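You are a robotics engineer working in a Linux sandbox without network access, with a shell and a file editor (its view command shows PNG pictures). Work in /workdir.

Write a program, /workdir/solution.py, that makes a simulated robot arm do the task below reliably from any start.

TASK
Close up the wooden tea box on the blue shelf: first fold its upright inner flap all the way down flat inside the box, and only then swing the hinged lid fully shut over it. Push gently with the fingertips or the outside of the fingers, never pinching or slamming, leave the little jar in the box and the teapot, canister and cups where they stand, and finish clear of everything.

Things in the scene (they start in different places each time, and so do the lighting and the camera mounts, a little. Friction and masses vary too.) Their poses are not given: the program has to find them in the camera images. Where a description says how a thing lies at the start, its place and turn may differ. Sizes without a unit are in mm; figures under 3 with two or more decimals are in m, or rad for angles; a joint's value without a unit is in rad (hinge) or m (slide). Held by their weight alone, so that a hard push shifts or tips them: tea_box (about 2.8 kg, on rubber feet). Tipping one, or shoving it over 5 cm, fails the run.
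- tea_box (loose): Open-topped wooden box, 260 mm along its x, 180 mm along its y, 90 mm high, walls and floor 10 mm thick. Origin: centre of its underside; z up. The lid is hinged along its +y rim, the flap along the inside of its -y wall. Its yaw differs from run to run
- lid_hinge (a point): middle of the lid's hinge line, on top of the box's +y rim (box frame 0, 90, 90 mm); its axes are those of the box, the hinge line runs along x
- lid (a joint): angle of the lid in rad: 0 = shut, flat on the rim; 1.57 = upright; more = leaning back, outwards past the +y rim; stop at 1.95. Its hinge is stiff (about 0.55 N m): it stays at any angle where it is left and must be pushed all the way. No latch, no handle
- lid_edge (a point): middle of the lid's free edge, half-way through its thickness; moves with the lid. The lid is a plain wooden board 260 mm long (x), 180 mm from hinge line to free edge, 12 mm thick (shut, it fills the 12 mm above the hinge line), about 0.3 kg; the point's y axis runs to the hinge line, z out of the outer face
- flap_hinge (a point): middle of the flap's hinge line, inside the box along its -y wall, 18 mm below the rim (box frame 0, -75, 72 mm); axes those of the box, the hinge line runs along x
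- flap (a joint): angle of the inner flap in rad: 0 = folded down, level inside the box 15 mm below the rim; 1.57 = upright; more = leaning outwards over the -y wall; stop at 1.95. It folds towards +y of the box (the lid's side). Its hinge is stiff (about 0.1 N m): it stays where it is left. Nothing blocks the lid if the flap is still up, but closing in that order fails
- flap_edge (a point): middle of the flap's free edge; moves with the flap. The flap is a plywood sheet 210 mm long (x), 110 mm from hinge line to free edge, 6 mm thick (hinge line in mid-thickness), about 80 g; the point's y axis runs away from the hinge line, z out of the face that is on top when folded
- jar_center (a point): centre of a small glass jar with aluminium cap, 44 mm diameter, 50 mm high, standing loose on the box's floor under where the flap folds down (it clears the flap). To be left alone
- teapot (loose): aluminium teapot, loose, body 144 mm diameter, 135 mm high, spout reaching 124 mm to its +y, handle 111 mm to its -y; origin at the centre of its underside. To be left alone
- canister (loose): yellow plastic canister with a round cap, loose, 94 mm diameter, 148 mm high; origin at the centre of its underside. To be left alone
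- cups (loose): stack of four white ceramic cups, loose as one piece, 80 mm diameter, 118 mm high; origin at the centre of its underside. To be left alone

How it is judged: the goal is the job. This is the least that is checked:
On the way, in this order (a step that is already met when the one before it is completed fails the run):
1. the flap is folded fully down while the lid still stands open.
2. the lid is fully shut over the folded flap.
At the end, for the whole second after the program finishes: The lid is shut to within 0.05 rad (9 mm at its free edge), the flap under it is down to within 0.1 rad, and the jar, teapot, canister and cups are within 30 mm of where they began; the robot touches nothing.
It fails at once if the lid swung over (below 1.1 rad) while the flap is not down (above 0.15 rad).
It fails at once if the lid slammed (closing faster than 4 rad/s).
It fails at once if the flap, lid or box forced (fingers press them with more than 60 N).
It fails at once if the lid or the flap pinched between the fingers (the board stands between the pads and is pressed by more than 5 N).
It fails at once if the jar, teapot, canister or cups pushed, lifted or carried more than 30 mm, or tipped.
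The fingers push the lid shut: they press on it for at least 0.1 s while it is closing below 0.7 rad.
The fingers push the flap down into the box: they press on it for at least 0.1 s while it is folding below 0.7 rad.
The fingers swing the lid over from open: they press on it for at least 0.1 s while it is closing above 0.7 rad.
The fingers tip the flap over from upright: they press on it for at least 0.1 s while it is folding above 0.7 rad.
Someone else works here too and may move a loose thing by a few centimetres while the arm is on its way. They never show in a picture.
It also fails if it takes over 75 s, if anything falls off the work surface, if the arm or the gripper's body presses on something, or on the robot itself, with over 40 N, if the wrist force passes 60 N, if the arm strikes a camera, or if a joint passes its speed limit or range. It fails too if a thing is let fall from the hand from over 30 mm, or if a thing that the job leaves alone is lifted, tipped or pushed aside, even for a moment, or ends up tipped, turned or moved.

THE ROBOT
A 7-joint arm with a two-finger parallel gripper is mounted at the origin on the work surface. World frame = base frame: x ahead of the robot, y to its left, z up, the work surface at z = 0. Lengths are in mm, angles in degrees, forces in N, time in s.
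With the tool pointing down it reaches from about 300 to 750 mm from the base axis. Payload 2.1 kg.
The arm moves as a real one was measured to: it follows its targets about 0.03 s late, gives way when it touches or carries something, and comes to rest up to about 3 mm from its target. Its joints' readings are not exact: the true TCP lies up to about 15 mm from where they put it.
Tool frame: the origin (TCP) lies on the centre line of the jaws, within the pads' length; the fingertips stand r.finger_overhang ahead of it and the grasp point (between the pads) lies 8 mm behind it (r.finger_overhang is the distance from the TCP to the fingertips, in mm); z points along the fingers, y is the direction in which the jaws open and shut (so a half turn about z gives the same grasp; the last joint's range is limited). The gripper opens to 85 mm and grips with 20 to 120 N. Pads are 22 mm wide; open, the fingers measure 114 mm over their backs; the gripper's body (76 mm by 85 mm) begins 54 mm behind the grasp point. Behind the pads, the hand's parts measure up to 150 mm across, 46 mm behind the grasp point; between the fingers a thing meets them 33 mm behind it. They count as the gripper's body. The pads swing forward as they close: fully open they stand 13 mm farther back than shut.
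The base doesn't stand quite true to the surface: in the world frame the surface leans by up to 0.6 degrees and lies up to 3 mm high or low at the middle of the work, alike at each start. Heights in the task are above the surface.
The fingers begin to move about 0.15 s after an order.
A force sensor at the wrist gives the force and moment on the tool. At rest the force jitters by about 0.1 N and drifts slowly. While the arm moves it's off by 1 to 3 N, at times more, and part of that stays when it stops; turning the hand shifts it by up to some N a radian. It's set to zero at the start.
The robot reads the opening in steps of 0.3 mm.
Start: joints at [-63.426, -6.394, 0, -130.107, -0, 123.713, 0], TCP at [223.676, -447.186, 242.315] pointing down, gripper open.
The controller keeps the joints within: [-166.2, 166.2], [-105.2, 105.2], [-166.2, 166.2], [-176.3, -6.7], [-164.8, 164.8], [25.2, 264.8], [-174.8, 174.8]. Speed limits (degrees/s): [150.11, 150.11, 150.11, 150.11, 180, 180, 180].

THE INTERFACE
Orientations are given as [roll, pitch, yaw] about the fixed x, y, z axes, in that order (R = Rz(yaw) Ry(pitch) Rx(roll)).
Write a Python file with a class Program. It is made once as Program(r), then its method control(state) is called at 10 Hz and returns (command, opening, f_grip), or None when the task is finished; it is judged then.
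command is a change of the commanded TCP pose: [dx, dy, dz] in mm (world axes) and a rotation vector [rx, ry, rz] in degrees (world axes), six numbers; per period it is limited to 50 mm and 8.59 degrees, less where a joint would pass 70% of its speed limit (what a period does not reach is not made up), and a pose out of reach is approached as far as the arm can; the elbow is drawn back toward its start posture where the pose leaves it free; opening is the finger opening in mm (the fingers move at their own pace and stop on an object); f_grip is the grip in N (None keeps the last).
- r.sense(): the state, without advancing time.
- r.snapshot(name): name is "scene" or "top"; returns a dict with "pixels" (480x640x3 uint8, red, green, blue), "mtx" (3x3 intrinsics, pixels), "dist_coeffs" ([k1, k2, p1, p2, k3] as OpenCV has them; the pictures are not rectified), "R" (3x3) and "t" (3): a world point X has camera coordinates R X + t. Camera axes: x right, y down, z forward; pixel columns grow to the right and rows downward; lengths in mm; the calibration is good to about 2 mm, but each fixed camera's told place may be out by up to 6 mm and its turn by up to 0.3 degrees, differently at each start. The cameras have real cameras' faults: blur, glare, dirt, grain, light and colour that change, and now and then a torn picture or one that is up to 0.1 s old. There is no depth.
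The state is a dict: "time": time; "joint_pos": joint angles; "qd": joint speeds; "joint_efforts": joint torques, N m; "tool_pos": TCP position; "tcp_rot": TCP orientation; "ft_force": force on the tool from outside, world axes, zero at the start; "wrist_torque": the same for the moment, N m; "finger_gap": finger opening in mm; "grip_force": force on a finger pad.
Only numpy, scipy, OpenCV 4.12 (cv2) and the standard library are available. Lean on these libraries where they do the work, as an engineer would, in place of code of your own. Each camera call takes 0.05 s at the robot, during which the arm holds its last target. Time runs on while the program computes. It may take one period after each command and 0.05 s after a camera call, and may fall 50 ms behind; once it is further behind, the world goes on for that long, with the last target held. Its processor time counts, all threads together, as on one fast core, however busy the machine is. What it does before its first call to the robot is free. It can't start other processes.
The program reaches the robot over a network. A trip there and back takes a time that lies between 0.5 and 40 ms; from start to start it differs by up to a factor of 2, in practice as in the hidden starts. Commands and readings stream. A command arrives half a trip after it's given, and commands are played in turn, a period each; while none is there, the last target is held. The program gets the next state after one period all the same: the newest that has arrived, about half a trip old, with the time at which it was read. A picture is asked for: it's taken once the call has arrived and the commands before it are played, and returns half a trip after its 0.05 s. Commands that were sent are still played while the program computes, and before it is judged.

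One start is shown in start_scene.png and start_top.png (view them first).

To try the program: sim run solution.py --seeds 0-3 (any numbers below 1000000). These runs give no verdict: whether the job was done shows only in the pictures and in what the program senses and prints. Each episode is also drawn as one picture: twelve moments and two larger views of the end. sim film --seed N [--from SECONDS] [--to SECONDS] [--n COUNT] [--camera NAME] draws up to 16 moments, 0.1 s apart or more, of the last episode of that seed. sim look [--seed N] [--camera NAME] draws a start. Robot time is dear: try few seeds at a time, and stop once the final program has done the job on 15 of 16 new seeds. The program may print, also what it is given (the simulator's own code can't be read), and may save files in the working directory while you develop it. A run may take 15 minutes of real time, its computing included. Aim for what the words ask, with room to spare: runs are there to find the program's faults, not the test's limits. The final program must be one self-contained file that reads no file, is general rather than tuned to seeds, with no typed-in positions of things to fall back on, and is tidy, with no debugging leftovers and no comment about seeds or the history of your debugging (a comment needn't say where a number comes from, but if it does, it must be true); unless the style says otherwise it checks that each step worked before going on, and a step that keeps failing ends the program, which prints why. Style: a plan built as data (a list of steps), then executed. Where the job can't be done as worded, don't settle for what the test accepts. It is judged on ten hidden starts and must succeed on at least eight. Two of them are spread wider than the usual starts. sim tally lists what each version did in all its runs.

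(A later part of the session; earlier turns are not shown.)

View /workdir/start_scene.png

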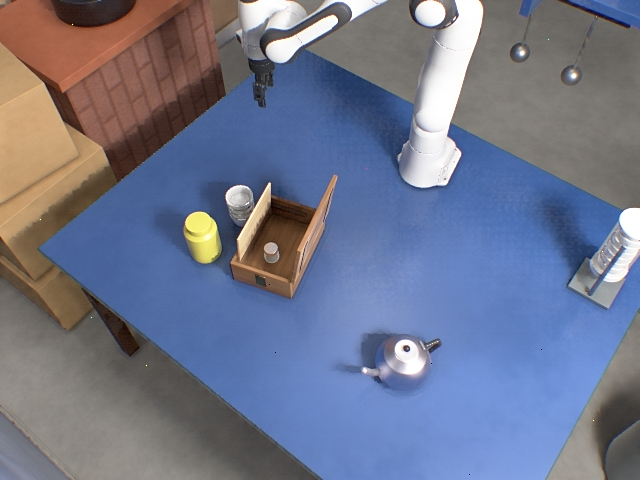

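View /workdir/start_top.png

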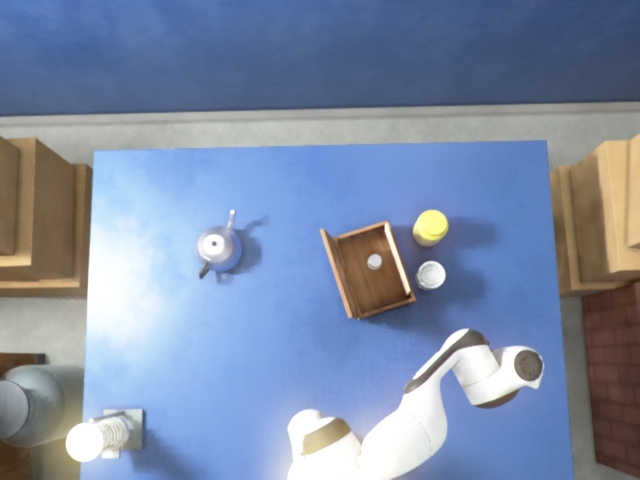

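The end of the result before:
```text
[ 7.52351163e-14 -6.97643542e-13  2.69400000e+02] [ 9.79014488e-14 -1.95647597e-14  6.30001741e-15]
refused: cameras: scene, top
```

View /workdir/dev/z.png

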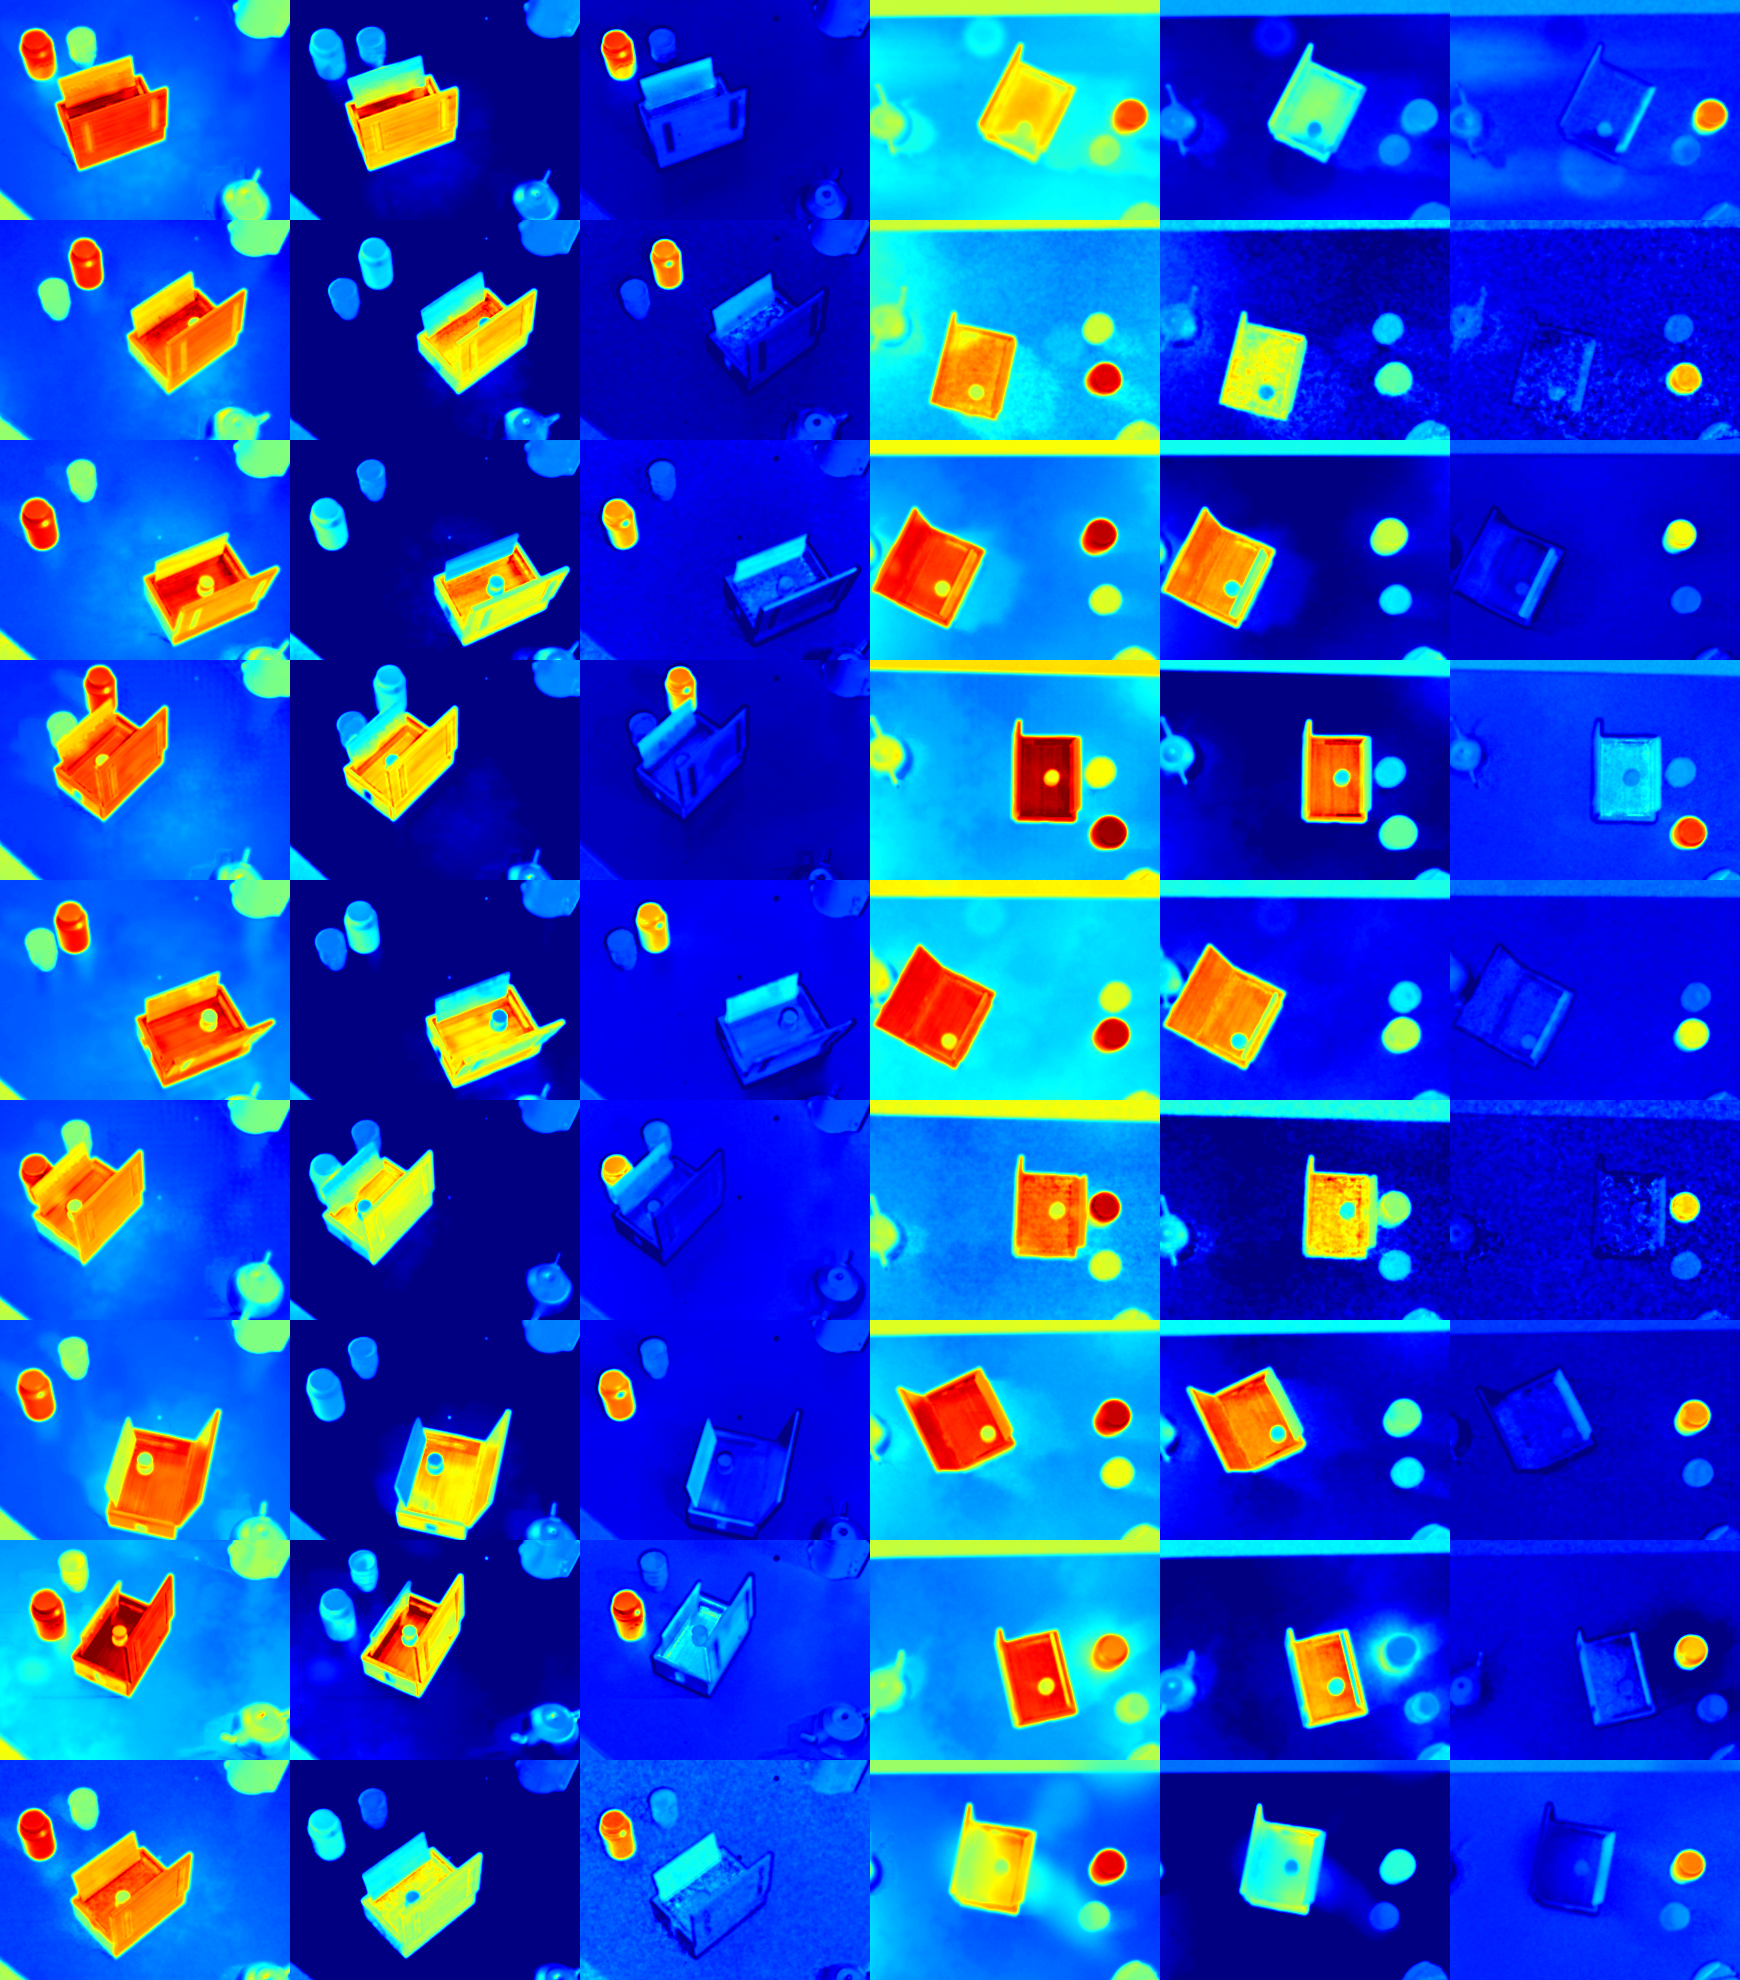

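```bash
cd /workdir; cat > solution.py <<'E'
"""Close the tea box: fold the inner flap down, then swing the lid shut over it.

A model of the box is fitted to the pictures of both cameras. Each board is pushed round
its hinge with the tips of the shut fingers and pressed lightly onto its stop; the wrist
force and a fresh look confirm it. The job is the list PLAN, which Program executes.

Units: mm, rad, N, s (degrees only at the robot's interface).
"""
from dataclasses import dataclass
from itertools import product
from typing import Callable, NamedTuple, Optional

import cv2
import numpy as np
from scipy.optimize import least_squares
from scipy.spatial.transform import Rotation

cv2.setNumThreads(1)


class StepFailed(Exception):
    """A step did not have the result it should; the message says why."""


# ------------------------------------------------------------------------- the things

@dataclass(frozen=True)
class Board:
    """A board hinged along the box's x axis, and how it is to be pushed."""
    name: str
    hinge: tuple        # middle of the hinge line, box frame
    half_length: float
    width: float        # from hinge line to free edge
    faces: tuple        # inner and outer face, from the hinge line along the outer normal
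    push_radii: tuple   # fingertips' distance from the hinge: board flat, board upright
    end_tilt: float     # the hand's tilt toward the hinge side once the board lies flat
    max_lean: float     # the most the hand may lean along the hinge to gain reach
    seat_force: float   # this much resistance means the board is on its stop
    flat_within: float  # the largest angle in the pictures that counts as flat

    @property
    def side(self):
        return np.sign(self.hinge[1])

    def axes(self, angle):
        """Rows, in the box frame: along the hinge, toward the free edge, outer normal."""
        c, s = np.cos(angle), np.sin(angle)
        return np.array([[1, 0, 0], [0, -self.side * c, s], [0, self.side * s, c]])


FLAP = Board("flap", hinge=(0, -75, 72), half_length=105, width=110, faces=(-3, 3),
             push_radii=(70, 84), end_tilt=0.3, max_lean=0.35, seat_force=7, flat_within=0.12)
LID = Board("lid", hinge=(0, 90, 90), half_length=130, width=180, faces=(0, 12),
            push_radii=(138, 145), end_tilt=0.1, max_lean=0.55, seat_force=10, flat_within=0.08)
HINGE_STOP = 1.95
BODY = ((-130, -90, 0), (130, 90, 90))
WALLS = (((-130, -90, 0), (130, -80, 90)), ((-130, 80, 0), (130, 90, 90)),
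         ((-130, -90, 0), (-120, 90, 90)), ((120, -90, 0), (130, 90, 90)))
CANISTER_RADIUS = 47
UNIT_CUBE = np.array(list(product((False, True), repeat=3)))


class Block(NamedTuple):
    """A cuboid from low to high in a frame whose axes are the rows of `axes`."""
    origin: np.ndarray
    axes: np.ndarray
    low: tuple
    high: tuple

    def corners(self):
        return self.origin + np.where(UNIT_CUBE, self.high, self.low) @ self.axes

    def hides(self, points, eye):
        """For each point, whether the block stands between it and the eye."""
        start = (points - self.origin) @ self.axes.T
        ray = (eye - points) @ self.axes.T + 1e-9
        a, b = (self.low - start) / ray, (self.high - start) / ray
        enters, leaves = np.minimum(a, b).max(axis=1), np.maximum(a, b).min(axis=1)
        return leaves > np.maximum(enters, 0) + 5e-4


class Box(NamedTuple):
    """Where the tea box stands and how far its boards are open."""
    x: float
    y: float
    yaw: float
    lid: float
    flap: float

    @property
    def origin(self):
        return np.array([self.x, self.y, 0.0])

    @property
    def axes(self):
        c, s = np.cos(self.yaw), np.sin(self.yaw)
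        return np.array([[c, s, 0], [-s, c, 0], [0, 0, 1]])

    def angle(self, board):
        return getattr(self, board.name)

    def block(self, board):
        return Block(self.origin + board.hinge @ self.axes,
                     board.axes(self.angle(board)) @ self.axes,
                     (-board.half_length, 0, board.faces[0]),
                     (board.half_length, board.width, board.faces[1]))

    def parts(self):
        return {"body": Block(self.origin, self.axes, *BODY),
                "lid": self.block(LID), "flap": self.block(FLAP)}

    def solids(self):
        origin, axes = self.origin, self.axes
        return [Block(origin, axes, *wall) for wall in WALLS] + [self.block(LID), self.block(FLAP)]


# ---------------------------------------------------------------------------- the arm

# Modified Denavit-Hartenberg parameters (a, d, alpha in degrees) of the seven joints.
LINKS = ((0, 333, 0), (0, 0, -90), (0, 316, 90), (82.5, 0, 90), (-82.5, 384, -90),
         (0, 0, 90), (88, 0, 90))
HAND_LENGTH = 280         # from the last joint's origin to the fingertips
EASY_REACH = (320, 670)   # shoulder-to-wrist distances well inside the elbow's range
TIP_HALF_SIZE = (11, 7)   # the shut fingertips, along the tool's x and y


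def arm_spheres(state):
    """Centres and radii of spheres that cover the arm from the elbow to the fingertips."""
    place, turn, joints = np.zeros(3), Rotation.identity(), []
    for (a, d, alpha), q in zip(LINKS, state["joint_pos"]):
        turn = turn * Rotation.from_euler("x", alpha, degrees=True)
        place = place + turn.apply([a, 0, d])
        turn = turn * Rotation.from_euler("z", q, degrees=True)
        joints.append(place)
    top, flange, palm, tip = (place + turn.apply([0, 0, d]) for d in (-40, 100, 205, 270))
    limbs = ((joints[3], joints[4], 105), (top, flange, 70), (flange, palm, 60), (palm, tip, 28))
    return (np.vstack([np.linspace(a, b, 7) for a, b, _ in limbs]),
            np.repeat([radius for _, _, radius in limbs], 7))


def hand_rotation(pose):
    """Tool orientation of a pose: fingertip x, y, z and XYZ Euler angles from pointing down."""
    return Rotation.from_euler("XYZ", pose[..., 3:]) * Rotation.from_euler("x", np.pi)


def overreach(poses):
    """How far the wrist leaves EASY_REACH at the worst of the poses."""
    axis = hand_rotation(poses).apply([0, 0, 1])
    last_joint = poses[:, :3] - HAND_LENGTH * axis - [0, 0, LINKS[0][1]]
    across = np.linalg.norm(np.cross(last_joint, axis), axis=1) - LINKS[6][0]
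    reach = np.hypot(across, (last_joint * axis).sum(axis=1))
    return max(0, reach.max() - EASY_REACH[1], EASY_REACH[0] - reach.min())


# ----------------------------------------------------------------------------- vision

CELL = 5   # pitch of the grid over the arm's working area in which things are sought
GRID = np.stack(np.meshgrid(np.arange(150, 900, CELL), np.arange(-620, 620, CELL),
                            indexing="ij"), axis=-1).astype(float)
CLEAR_EDGE = 0.25    # colour change across two pixels that makes a clear edge
MIN_SUPPORT = 0.55   # share of the model's outline that must lie on edges in the pictures


class Outline(NamedTuple):
    """Visible points on a part's contour: in its own frame, in pixels, and their normals."""
    local: np.ndarray
    pixels: np.ndarray
    normals: np.ndarray


class View:
    """One camera's look at the scene, as colour ratios that depend little on the light."""

    def __init__(self, shots, arm):
        self.R, self.t, self.mtx, self.dist = (
            np.asarray(shots[0][key], float) for key in ("R", "t", "mtx", "dist_coeffs"))
        self.eye = -self.R.T @ self.t
        self.arm = arm
        self.shift = np.zeros(2)   # the calibration's error in pixels, fitted with the box
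        a, b, c = (shot["pixels"] for shot in shots)
        median = np.maximum(np.minimum(a, b), np.minimum(np.maximum(a, b), c))
        r, g, b = cv2.split(cv2.GaussianBlur(median.astype(np.float32), (0, 0), 0.7) + 8)
        self.red = (r - g) / (r + g)
        self.yellow = (g - b) / (g + b) - self.red
        self.colour = cv2.merge([4 * self.red, 2 * self.yellow, 0.6 * np.log(g)])

    def project(self, points):
        """Pixels of world points (cv2.projectPoints spends too long on its Jacobians)."""
        camera = points @ self.R.T + self.t
        ideal = camera[..., :2] / camera[..., 2:]
        r2 = (ideal ** 2).sum(axis=-1, keepdims=True)
        k1, k2, p1, p2, k3 = self.dist
        tangential = np.array([p2, p1])
        scale = 1 + r2 * (k1 + r2 * (k2 + r2 * k3)) + 2 * (ideal @ tangential)[..., None]
        seen = ideal * scale + r2 * tangential
        return seen @ self.mtx[:2, :2].T + self.mtx[:2, 2] + self.shift

    @staticmethod
    def sample(image, pixels):
        return cv2.remap(image, pixels.astype(np.float32), None, cv2.INTER_LINEAR,
                         borderMode=cv2.BORDER_REPLICATE)

    def on_grid(self, image, height):
        """The image cast onto GRID at this height, less the shelf's own value."""
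        cast = self.sample(image, self.project(np.insert(GRID, 2, height, axis=-1)))
        return cast - np.median(cast)

    def silhouette(self, box, height, half_size):
        """The box cast onto a patch of GRID at this height, centred on the box."""
        patch = np.zeros((2 * half_size + 1,) * 2, np.float32)
        for part in box.parts().values():
            rays = part.corners() - self.eye
            cast = self.eye + rays * (height - self.eye[2]) / rays[:, 2:] - box.origin
            cells = np.round(cast[:, 1::-1] / CELL + half_size).astype(np.int32)
            cv2.fillConvexPoly(patch, cv2.convexHull(cells), 1.0)
        return patch

    def behind_arm(self, points):
        centres, radii = self.arm
        rays = points - self.eye
        along = rays / np.linalg.norm(rays, axis=1, keepdims=True) @ (centres - self.eye).T
        return (((centres - self.eye) ** 2).sum(axis=1) - along ** 2 < radii ** 2).any(axis=1)

    def outline(self, box, name):
        part = box.parts()[name]
        corners = part.corners()
        pixels = self.project(corners)
        first = cv2.convexHull(pixels.astype(np.float32), returnPoints=False).ravel()
        second = np.roll(first, -1)
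        sides = pixels[second] - pixels[first]
        lengths = np.linalg.norm(sides, axis=1)
        ends = np.cumsum(lengths)
        stations = np.arange(1.5, ends[-1], 3)
        side = np.searchsorted(ends, stations)
        back = ((ends[side] - stations) / lengths[side])[:, None]
        points = back * corners[first[side]] + (1 - back) * corners[second[side]]
        normals = (sides[:, ::-1] * [1, -1] / lengths[:, None])[side]
        seen = ~self.behind_arm(points)
        for solid in box.solids():
            seen &= ~solid.hides(points, self.eye)
        points = points[seen]
        return Outline((points - part.origin) @ part.axes.T, self.project(points), normals[seen])

    def edge_strength(self, outline, offsets):
        """Colour change across the outline, for each point and each offset along its normal."""
        if not len(outline.pixels):
            return np.zeros((0, len(offsets)))
        normals = outline.normals[:, None]
        at = outline.pixels[:, None] + normals * np.asarray(offsets)[:, None]
        change = self.sample(self.colour, at + normals) - self.sample(self.colour, at - normals)
        return np.linalg.norm(change, axis=-1)


def edge_votes(views, box, names):
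    """For each visible outline point of the named parts, 0..1: how surely it is on an edge."""
    strengths = [view.edge_strength(view.outline(box, name), [0])
                 for view, name in product(views, names)]
    return 1 - np.exp(-(np.concatenate(strengths).ravel() / CLEAR_EDGE) ** 2)


def support(views, box):
    votes = edge_votes(views, box, box.parts())
    return votes.sum() / max(len(votes), 60)


def match_silhouettes(views, shapes):
    """Slide each shape (yaw, lid, flap) onto the wood in the pictures; the best box first."""
    height, half_size, slack = 90, 64, 24
    redness = [view.on_grid(view.red, height) for view in views]
    smooth = [cv2.blur(red, (25, 25)) for red in redness]
    i, j = np.unravel_index(np.argmax(np.minimum(*smooth)), GRID.shape[:2])
    pad = half_size + slack
    woods = [np.pad(np.clip(2.4 * red / max(level[i, j], 0.02) - 1, -1, 1), pad)
             [i:i + 2 * pad + 1, j:j + 2 * pad + 1] for red, level in zip(redness, smooth)]
    found = []
    for shape in shapes:
        box = Box(*GRID[i, j], *shape)
        overlap = sum(cv2.matchTemplate(wood, view.silhouette(box, height, half_size), cv2.TM_CCORR)
                      for view, wood in zip(views, woods))
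        _, best, _, (col, row) = cv2.minMaxLoc(overlap)
        found.append((best, Box(*(GRID[i, j] + CELL * (np.array([row, col]) - slack)), *shape)))
    return [box for _, box in sorted(found, reverse=True)]


def scan_angle(views, box, board):
    """The box with this board at the angle, of its whole range, that the edges bear out best."""
    def evidence(trial):
        votes = edge_votes(views, trial, [board.name])
        return (votes - 0.5).sum() / np.sqrt(len(votes) + 10)
    return max((box._replace(**{board.name: angle}) for angle in np.linspace(0, HINGE_STOP, 50)),
               key=evidence)


def snap_to_edges(views, box, search, names=("body", "lid", "flap")):
    """Fit the box and the views' shifts to the edges within `search` pixels of its outline."""
    offsets = np.arange(-search, search + 0.1, 0.25)
    matches = []
    for view, name in product(views, names):
        outline = view.outline(box, name)
        strength = view.edge_strength(outline, offsets) * np.exp(-0.5 * (offsets / search) ** 2)
        edges = outline.pixels + outline.normals * offsets[strength.argmax(axis=1), None]
        weights = np.minimum(strength.max(axis=1) / (2 * CLEAR_EDGE), 1)
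        matches.append((view, name, outline.local, edges, outline.normals * weights[:, None]))

    def adopt(values):
        for view, shift in zip(views, values[5:].reshape(-1, 2)):
            view.shift = shift.copy()
        return Box(*values[:5])

    def residuals(values):
        parts = adopt(values).parts()
        gaps = [((view.project(parts[name].origin + local @ parts[name].axes) - edges)
                 * normals).sum(axis=1) for view, name, local, edges, normals in matches]
        return np.concatenate(gaps + [0.2 * values[5:], values[3:5] - box[3:5]])

    start = np.concatenate([box] + [view.shift for view in views])
    scale = [3, 3, 0.02, 0.02, 0.03] + [1, 1] * len(views)
    return adopt(least_squares(residuals, start, x_scale=scale, loss="cauchy", ftol=1e-4,
                               max_nfev=12).x)


def fit_box(views, box):
    """Refine a rough guess, measuring both boards' angles afresh."""
    box = snap_to_edges(views, box, 6, names=("body", "lid"))
    box = snap_to_edges(views, box, 3, names=("body", "lid"))
    box = scan_angle(views, scan_angle(views, box, LID), FLAP)
    return snap_to_edges(views, snap_to_edges(views, box, 3), 2)


def find_box(views, expected):
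    """The box in the views, wherever it stands; `expected`, if given, narrows its shape."""
    if expected is None:
        shapes = product(np.radians(np.arange(-180, 180, 8)), (1.55, 1.8), (np.pi / 2,))
    else:
        shapes = product(expected.yaw + np.radians(np.arange(-20, 21, 5)),
                         (expected.lid,), (expected.flap,))
    box = fit_box(views, match_silhouettes(views, shapes)[0])
    return box if support(views, box) >= MIN_SUPPORT else None


def find_canister(views):
    """The canister's x, y, or None if it is hidden. Its top, seldom hidden, counts most."""
    size = 2 * round(0.8 * CANISTER_RADIUS / CELL) + 1
    disc = cv2.getStructuringElement(cv2.MORPH_ELLIPSE, (size, size)).astype(np.float32)
    yellow = sum(weight * np.clip(10 * view.on_grid(view.yellow, height) - 1.4, 0, 1)
                 for view in views for height, weight in ((60, 0.3), (135, 0.7)))
    _, best, _, (col, row) = cv2.minMaxLoc(cv2.filter2D(yellow, -1, disc / disc.sum()))
    return GRID[row, col] if best > 0.5 else None


# ---------------------------------------------------------------------------- strokes

STANDOFF = 30         # gap behind a board while the fingers come down past its edge
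HOVER_GAP = 45        # height above a board's free edge at which the hand waits and looks
TRAVEL_HEIGHT = 320   # fingertips clear the upright lid


class Stroke(NamedTuple):
    """Hand poses for closing one board."""
    hover: np.ndarray   # above and behind the board
    entry: np.ndarray   # behind its outer face
    arc: np.ndarray     # on its outer face, from where it stands until it lies flat


def make_stroke(box, board, along, lean, spin, count=25):
    """The stroke that pushes `along` mm from the board's middle, the hand leaning by `lean`.

    The hand starts tilted farther out than the board, so that only its tips touch.
    """
    angles = np.linspace(np.clip(box.angle(board), 0, HINGE_STOP), 0, count)
    tilts = np.linspace(max(angles[0] - np.pi / 2 + 0.15, board.end_tilt), board.end_tilt, count)
    turns = (Rotation.from_rotvec(np.outer(-board.side * tilts, box.axes[0]))
             * Rotation.from_rotvec(lean * box.axes[1]) * Rotation.from_euler("z", spin))
    frames = turns.as_matrix()
    _, radial, normal = (np.array([board.axes(a) for a in angles]) @ box.axes).transpose(1, 0, 2)
    radii = np.interp(angles, (0, np.pi / 2), board.push_radii)
    gaps = board.faces[1] + np.abs(np.einsum("ni,nij->nj", normal, frames))[:, :2] @ TIP_HALF_SIZE
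    tips = (box.block(board).origin + along * box.axes[0]
            + radii[:, None] * radial + gaps[:, None] * normal)
    eulers = turns.as_euler("XYZ")
    eulers[:, 2] = np.unwrap(np.r_[spin, eulers[:, 2]])[1:]
    entry = tips[0] + STANDOFF * board.axes(min(angles[0], np.pi / 2))[2] @ box.axes
    rise = max(box.block(board).corners()[:, 2].max() + HOVER_GAP - entry[2], HOVER_GAP)
    hover = entry + frames[0][:, 2] * rise / frames[0][2, 2]
    return Stroke(np.r_[hover, eulers[0]], np.r_[entry, eulers[0]], np.hstack([tips, eulers]))


def choose_stroke(box, board, canister, spin):
    """The stroke nearest the board's middle that is in easy reach and avoids the canister.

    Of the things beside the box, only the canister is as tall as the fingertips' path.
    """
    def cost(choice):
        along, lean = choice
        stroke = make_stroke(box, board, along, lean, spin, count=4)
        total = 0.2 * abs(along) + 60 * abs(lean) + overreach(np.vstack(stroke))
        if board is FLAP and canister is not None:
            way_in = np.linspace(stroke.entry[:2], stroke.arc[0, :2], 4)
            gap = np.linalg.norm(way_in - canister, axis=1).min() - CANISTER_RADIUS
            total += 3 * max(0, 45 - gap)
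        return total

    choices = product(np.linspace(-1, 1, 9) * 0.72 * board.half_length,
                      np.linspace(-1, 1, 7) * board.max_lean)
    return make_stroke(box, board, *min(choices, key=cost), spin)


def jaws_along_hinges(box):
    """Of the two hand yaws that set the jaws along the hinges, the one easier on the wrist."""
    bearing = np.arctan2(box.y, box.x)
    return bearing + (box.yaw - bearing) % np.pi - np.pi / 2


# ----------------------------------------------------------------------------- motion

PERIOD = 0.1
SHUT_GAP = 1         # finger opening: too narrow for a board to get between the pads
GRIP_FORCE = 20
TURN_RATE = 1.0
TRAVEL_SPEED, ENTRY_SPEED, PUSH_SPEED, SEAT_SPEED = 250, 60, 60, 12
BUMP_FORCE = 10      # more than this where the way should be free is a collision
JAM_FORCE = 16       # more than this while swinging a board is no longer its hinge


class Hand:
    """Moves the fingertips. Its motions are generators that yield one command a period."""

    def __init__(self, overhang, state):
        self.overhang = overhang
        self.state = state
        self.target = self.pose
        self.rest_force = np.array(state["ft_force"])

    @property
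    def pose(self):
        turn = Rotation.from_euler("xyz", self.state["tcp_rot"], degrees=True)
        eulers = (turn * Rotation.from_euler("x", np.pi)).as_euler("XYZ")
        joints = np.radians(self.state["joint_pos"])
        eulers[2] = np.unwrap([joints[0] + joints[2] - joints[6], eulers[2]])[1]
        return np.r_[self.state["tool_pos"] + turn.apply([0, 0, self.overhang]), eulers]

    @property
    def force(self):
        return self.state["ft_force"] - self.rest_force

    def command(self, pose):
        old, new = hand_rotation(self.target), hand_rotation(pose)
        tip = [0, 0, self.overhang]
        shift = (pose[:3] - new.apply(tip)) - (self.target[:3] - old.apply(tip))
        self.target = pose
        return np.r_[shift, (new * old.inv()).as_rotvec(degrees=True)]

    def hold(self, periods):
        for _ in range(periods):
            yield np.zeros(6)

    def settle(self):
        """Come to rest in free air and take the pose and force there as the new reference."""
        yield from self.hold(3)
        self.target = self.pose
        self.rest_force = np.array(self.state["ft_force"])

    def follow(self, poses, speed, force_limit=np.inf):
        """Go through the poses, easing in and out; False if the force limit ended the move."""
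        path = np.vstack([self.target, *poses])
        legs = np.diff(path, axis=0)
        times = np.r_[0, np.cumsum(np.maximum(np.linalg.norm(legs[:, :3], axis=1) / speed,
                                              np.linalg.norm(legs[:, 3:], axis=1) / TURN_RATE))]
        ramp = np.ones(2 + int(speed / 60))
        paces = np.convolve(np.ones(int(times[-1] / PERIOD) + 1), ramp)
        for time in np.cumsum(paces) / paces.sum() * times[-1]:
            if np.linalg.norm(self.force) > force_limit:
                return False
            yield self.command(np.array([np.interp(time, times, values) for values in path.T]))
        return True

    def travel(self, goal):
        """Go up, across above everything, and down to the goal, with rounded corners."""
        corners = np.array([self.target, self.target, goal, goal])
        corners[1:3, 2] = np.maximum(corners[1:3, 2], TRAVEL_HEIGHT)
        path = []
        for before, corner, after in zip(corners, corners[1:], corners[2:]):
            a, b = ((end - corner) * min(0.5, 40 / (np.linalg.norm((end - corner)[:3]) + 1e-6))
                    for end in (before, after))
            path += [corner + (1 - s) ** 2 * a + s ** 2 * b for s in np.linspace(0, 1, 7)]
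        if not (yield from self.follow(path + [goal], TRAVEL_SPEED, JAM_FORCE)):
            raise StepFailed("the hand met something on its way")
        yield from self.settle()

    def back_off(self, distance):
        """Draw the fingers back along their own length."""
        back = hand_rotation(self.target).apply([0, 0, -distance])
        yield from self.follow([self.target + np.r_[back, 0, 0, 0]], TRAVEL_SPEED / 2)


# ------------------------------------------------------------------------------ steps

HEIGHT_DOUBT = 22   # how far a board's stop may be felt from where the model puts it
MOVED = 8           # a change in the pictures beyond this means something was moved


class Job:
    """The steps of the job and what they have learnt. A step raises StepFailed if it fails."""

    def __init__(self, robot, hand):
        self.robot = robot
        self.hand = hand
        self.box = self.canister = self.spin = self.stroke = None
        self.shifts = [np.zeros(2), np.zeros(2)]

    def look(self):
        """Update the box and the canister from fresh pictures."""
        arm = arm_spheres(self.hand.state)
        views = [View([self.robot.snapshot(name) for _ in range(3)], arm)
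                 for name in ("top", "scene")]
        for expected in dict.fromkeys([self.box, None]):
            for view, shift in zip(views, self.shifts):
                view.shift = shift
            box = find_box(views, expected)
            if box is not None:
                break
        else:
            raise StepFailed("the box cannot be made out in the pictures")
        self.box, self.shifts = box, [view.shift for view in views]
        canister = find_canister(views)
        if canister is not None:
            self.canister = canister
        yield from self.hand.hold(1)

    def survey(self):
        yield from self.look()
        self.spin = jaws_along_hinges(self.box)

    def line_up(self, board):
        """Hover behind the board, and aim again for as long as things are found moved."""
        self.stroke = choose_stroke(self.box, board, self.canister, self.spin)
        yield from self.hand.travel(self.stroke.hover)
        for _ in range(4):
            corners, canister = self.box.block(board).corners(), self.canister
            yield from self.look()
            if board is LID and self.box.flap > FLAP.flat_within and self.box.lid > 1.1:
                raise StepFailed("the flap is not down, so the lid must stay open")
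            change = np.abs(self.box.block(board).corners() - corners).max()
            if board is FLAP and canister is not None:
                change = max(change, np.abs(self.canister - canister).max() / 2)
            if change < MOVED:
                return
            self.stroke = choose_stroke(self.box, board, self.canister, self.spin)
            yield from self.hand.follow([self.stroke.hover], TRAVEL_SPEED / 2, BUMP_FORCE)
            yield from self.hand.settle()
        raise StepFailed("things do not stay where they were seen")

    def reach_behind(self, board):
        if not (yield from self.hand.follow([self.stroke.entry], ENTRY_SPEED, BUMP_FORCE)):
            raise StepFailed(f"the fingers met something behind the {board.name}")

    def swing(self, board):
        """Push the board round until it is nearly flat."""
        arc = self.stroke.arc
        clear = arc[arc[:, 2] > arc[-1, 2] + 0.6 * HEIGHT_DOUBT]
        if not (yield from self.hand.follow(clear, PUSH_SPEED, JAM_FORCE)):
            raise StepFailed(f"the {board.name} resists more than its hinge would")

    def seat(self, board):
        """Creep down until the board's stop is felt, then let go."""
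        flat = self.stroke.arc[-1]
        beyond = flat - [0, 0, HEIGHT_DOUBT + 10, 0, 0, 0]
        self.box = self.box._replace(**{board.name: 0.0})
        if (yield from self.hand.follow([flat, beyond], SEAT_SPEED, board.seat_force)):
            raise StepFailed(f"the {board.name}'s stop was not felt")
        error = self.hand.pose[2] - flat[2]
        if abs(error) > HEIGHT_DOUBT:
            raise StepFailed(f"the fingers stopped {error:+.0f} mm from the flat {board.name}")
        yield from self.hand.back_off(40)

    def inspect(self, board):
        """Rise out of the cameras' way and see that the board lies flat."""
        aside = self.hand.target.copy()
        aside[:3] = self.box.origin - 150 * self.box.axes[1] + [0, 0, TRAVEL_HEIGHT]
        aside[:2] *= np.clip(np.linalg.norm(aside[:2]) - 100, 400, 520) / np.linalg.norm(aside[:2])
        aside[3:5] = 0
        yield from self.hand.travel(aside)
        yield from self.look()
        if self.box.angle(board) > board.flat_within:
            raise StepFailed(f"the {board.name} is still {self.box.angle(board):.2f} rad open")


class Step(NamedTuple):
    name: str
    action: Callable
    args: tuple = ()
    retry_from: Optional[str] = None   # where to take the plan up again; by default this step


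def closing_steps(board):
    first = f"line up behind the {board.name}"
    return [Step(first, Job.line_up, (board,)),
            Step(f"reach down behind the {board.name}", Job.reach_behind, (board,), first),
            Step(f"swing the {board.name} over", Job.swing, (board,), first),
            Step(f"press the {board.name} home", Job.seat, (board,), first),
            Step(f"stand clear and inspect the {board.name}", Job.inspect, (board,), first)]


PLAN = [Step("find the box", Job.survey), *closing_steps(FLAP), *closing_steps(LID)]
MAX_TRIES = 3


class Program:
    def __init__(self, r):
        self.hand = Hand(r.finger_overhang, r.sense())
        self.job = Job(r, self.hand)
        self.commands = self.execute(PLAN)

    def control(self, state):
        self.hand.state = state
        command = next(self.commands, None)
        return None if command is None else (command, SHUT_GAP, GRIP_FORCE)

    def execute(self, plan):
        names = [step.name for step in plan]
        failures = dict.fromkeys(names, 0)
        index = 0
        while index < len(plan):
            step = plan[index]
            try:
                yield from step.action(self.job, *step.args)
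                index += 1
            except StepFailed as reason:
                failures[step.name] += 1
                print(f"'{step.name}' failed: {reason}")
                if self.hand.target[2] < TRAVEL_HEIGHT - HOVER_GAP:
                    yield from self.hand.back_off(HOVER_GAP)
                yield from self.hand.settle()
                if failures[step.name] == MAX_TRIES:
                    print(f"Giving up: '{step.name}' failed {MAX_TRIES} times.")
                    return
                index = names.index(step.retry_from or step.name)
        print("The flap is down and the lid is shut.")
E
cat > dev/off.py <<'E'
import sys,pickle,time,glob,cv2,numpy as np
sys.path.insert(0,'/workdir')
from solution import *
np.set_printoptions(precision=2,suppress=True,linewidth=150)
def draw(views,shots,box,can,label):
    out=[]
    for v,im in zip(views,shots):
        c=v.project(box.origin+[0,0,100]).astype(int);x0,y0=c-[110,90];k=2.2
        im=cv2.resize(im[y0:y0+180,x0:x0+220,::-1],None,fx=k,fy=k,interpolation=cv2.INTER_CUBIC)
        P=lambda p:tuple(np.round((p-[x0,y0]+.5)*k-.5).astype(int))
        for n,col in (('body',(0,255,0)),('lid',(255,255,0)),('flap',(0,0,255))):
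            for p in v.outline(box,n).pixels: cv2.circle(im,P(p),1,col,-1)
        if can is not None: cv2.circle(im,P(v.project(np.r_[can,148])),4,(255,0,255),-1)
        cv2.putText(im,label,(4,18),0,.6,(255,255,255),2);out.append(im)
    return np.hstack(out)
def sheet(rows,fn):
    if len(rows)%2: rows.append(rows[0]*0)
    cv2.imwrite(fn,np.vstack([np.hstack(rows[i:i+2]) for i in range(0,len(rows),2)]))
if __name__=='__main__':
    rows=[]
    for s in [0,1,11,13,14,18,19,24,25,28,31,35,37,39]:
        d=pickle.load(open(f'data/s{s}.pkl','rb'));t=time.process_time()
        views=[View(d[n],arm_spheres(d['st'])) for n in('top','scene')]
        box=find_box(views,None);can=find_canister(views);t1=time.process_time()
        if box is None: print(s,None);continue
        b2=find_box(views,box);t2=time.process_time()
        st=[choose_stroke(box,b,can,jaws_along_hinges(box)) for b in (FLAP,LID)];t3=time.process_time()
        print(s,np.array(box),np.array(b2)-box,[round(edge_votes(views,box,[n]).mean().item(),2) for n in box.parts()],views[0].shift,views[1].shift,can,'t %.2f %.2f %.2f'%(t1-t,t2-t1,t3-t2),[round(overreach(np.vstack(x))) for x in st])
        rows.append(draw(views,[d[n][0]['pixels'] for n in('top','scene')],box,can,str(s)))
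    sheet(rows[:8],'dev/z.png');sheet(rows[8:],'dev/z2.png')
E
OMP_NUM_THREADS=1 OPENBLAS_NUM_THREADS=1 python3 dev/off.py
```

View /workdir/dev/z.png

View /workdir/dev/z2.png

```text
0 [604.96   9.64  -0.48   1.75   1.6 ] [-0.45 -0.82 -0.    0.   -0.  ] [0.79, 0.56, 0.9] [ 5.51 -0.11] [-1.18 -6.9 ] [ 445. -335.] t 0.35 0.13 0.03 [0, 1]
1 [570.75  30.03   0.45   1.65   1.61] [-2.68 -7.84  0.    0.01 -0.1 ] [0.65, 0.46, 0.35] [3.69 3.27] [-5.27 -3.62] [ 675. -300.] t 0.34 0.15 0.03 [0, 0]
11 [607.01 -80.56  -0.47   1.54   1.81] [-0.25  0.46  0.    0.   -0.  ] [0.69, 0.56, 0.73] [1.7  1.29] [-2.54 -1.64] [ 585. -390.] t 0.33 0.16 0.03 [0, 0]
13 [474.7   64.09  -0.24   1.51   1.77] [-0.78 -0.24  0.   -0.    0.  ] [0.75, 0.55, 0.9] [-0.22 -2.45] [-0.2   0.09] [ 445. -320.] t 0.33 0.14 0.03 [0, 0]
14 [699.61  26.41   0.36   1.76   1.57] [ 0.24  0.76 -0.   -0.    0.  ] [0.92, 0.71, 0.82] [0.42 5.17] [ 3.26 -2.6 ] [ 495. -275.] t 0.33 0.13 0.03 [0, 0]
18 [518.91  50.65  -0.42   1.69   1.57] [-1.6   0.69  0.   -0.   -0.  ] [0.78, 0.54, 0.85] [5.82 1.88] [-3.57 -2.85] [ 480. -285.] t 0.33 0.14 0.03 [0, 0]
19 None
24 [ 576.26 -112.76    0.01    1.52    1.71] [ 5.54 -7.9  -0.    0.01 -0.  ] [0.48, 0.25, 0.16] [ 1.03 -0.34] [-5.31 -0.77] [ 410. -300.] t 0.32 0.14 0.03 [0, 0]
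25 [ 546.54 -196.19   -0.13    1.78    1.4 ] [ 0.08 -0.68 -0.    0.   -0.  ] [0.87, 0.56, 0.78] [1.25 3.2 ] [ 1.19 -2.89] [ 625. -380.] t 0.33 0.13 0.03 [0, 0]
28 [543.44 175.91  -0.47   1.83   1.6 ] [0.85 0.29 0.   0.   0.  ] [0.76, 0.57, 0.9] [4.03 3.95] [-1.2  -4.43] [ 495. -315.] t 0.33 0.13 0.03 [0, 9]
31 [ 607.27 -276.89   -3.16   -0.      0.  ] [-61.51  47.56  -0.     0.12   0.  ] [0.03, 0.06, nan] [-20.69 -22.36] [-0.42 24.67] [ 630. -450.] t 0.32 0.14 0.03 [0, 0]
35 [667.6   93.89   0.44   1.81   1.71] [-9.93 -8.19  0.    0.01  0.01] [0.27, 0.4, 0.63] [-0.08  2.95] [ 0.6  -4.21] [ 665. -335.] t 0.33 0.14 0.03 [0, 0]
37 [531.57 -31.25   0.2    1.48   1.45] [-14.13  25.69   0.    -0.01   0.01] [0.17, 0.19, 0.35] [33.39 -5.52] [-29.39 -14.21] [ 605. -250.] t 0.34 0.15 0.03 [0, 0]
39 [622.86  -6.81  -0.19   1.59   1.79] [-0.56 -0.14  0.    0.    0.  ] [0.74, 0.51, 0.88] [2.18 1.41] [0.42 0.29] [ 620. -350.] t 0.32 0.13 0.03 [0, 0]
/workdir/dev/off.py:28: RuntimeWarning: Mean of empty slice.
  print(s,np.array(box),np.array(b2)-box,[round(edge_votes(views,box,[n]).mean().item(),2) for n in box.parts()],views[0].shift,views[1].shift,can,'t %.2f %.2f %.2f'%(t1-t,t2-t1,t3-t2),[round(overreach(np.vstack(x))) for x in st])
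numpy/_core/_methods.py:144: RuntimeWarning: invalid value encountered in scalar divide
  ret = ret.dtype.type(ret / rcount)
```

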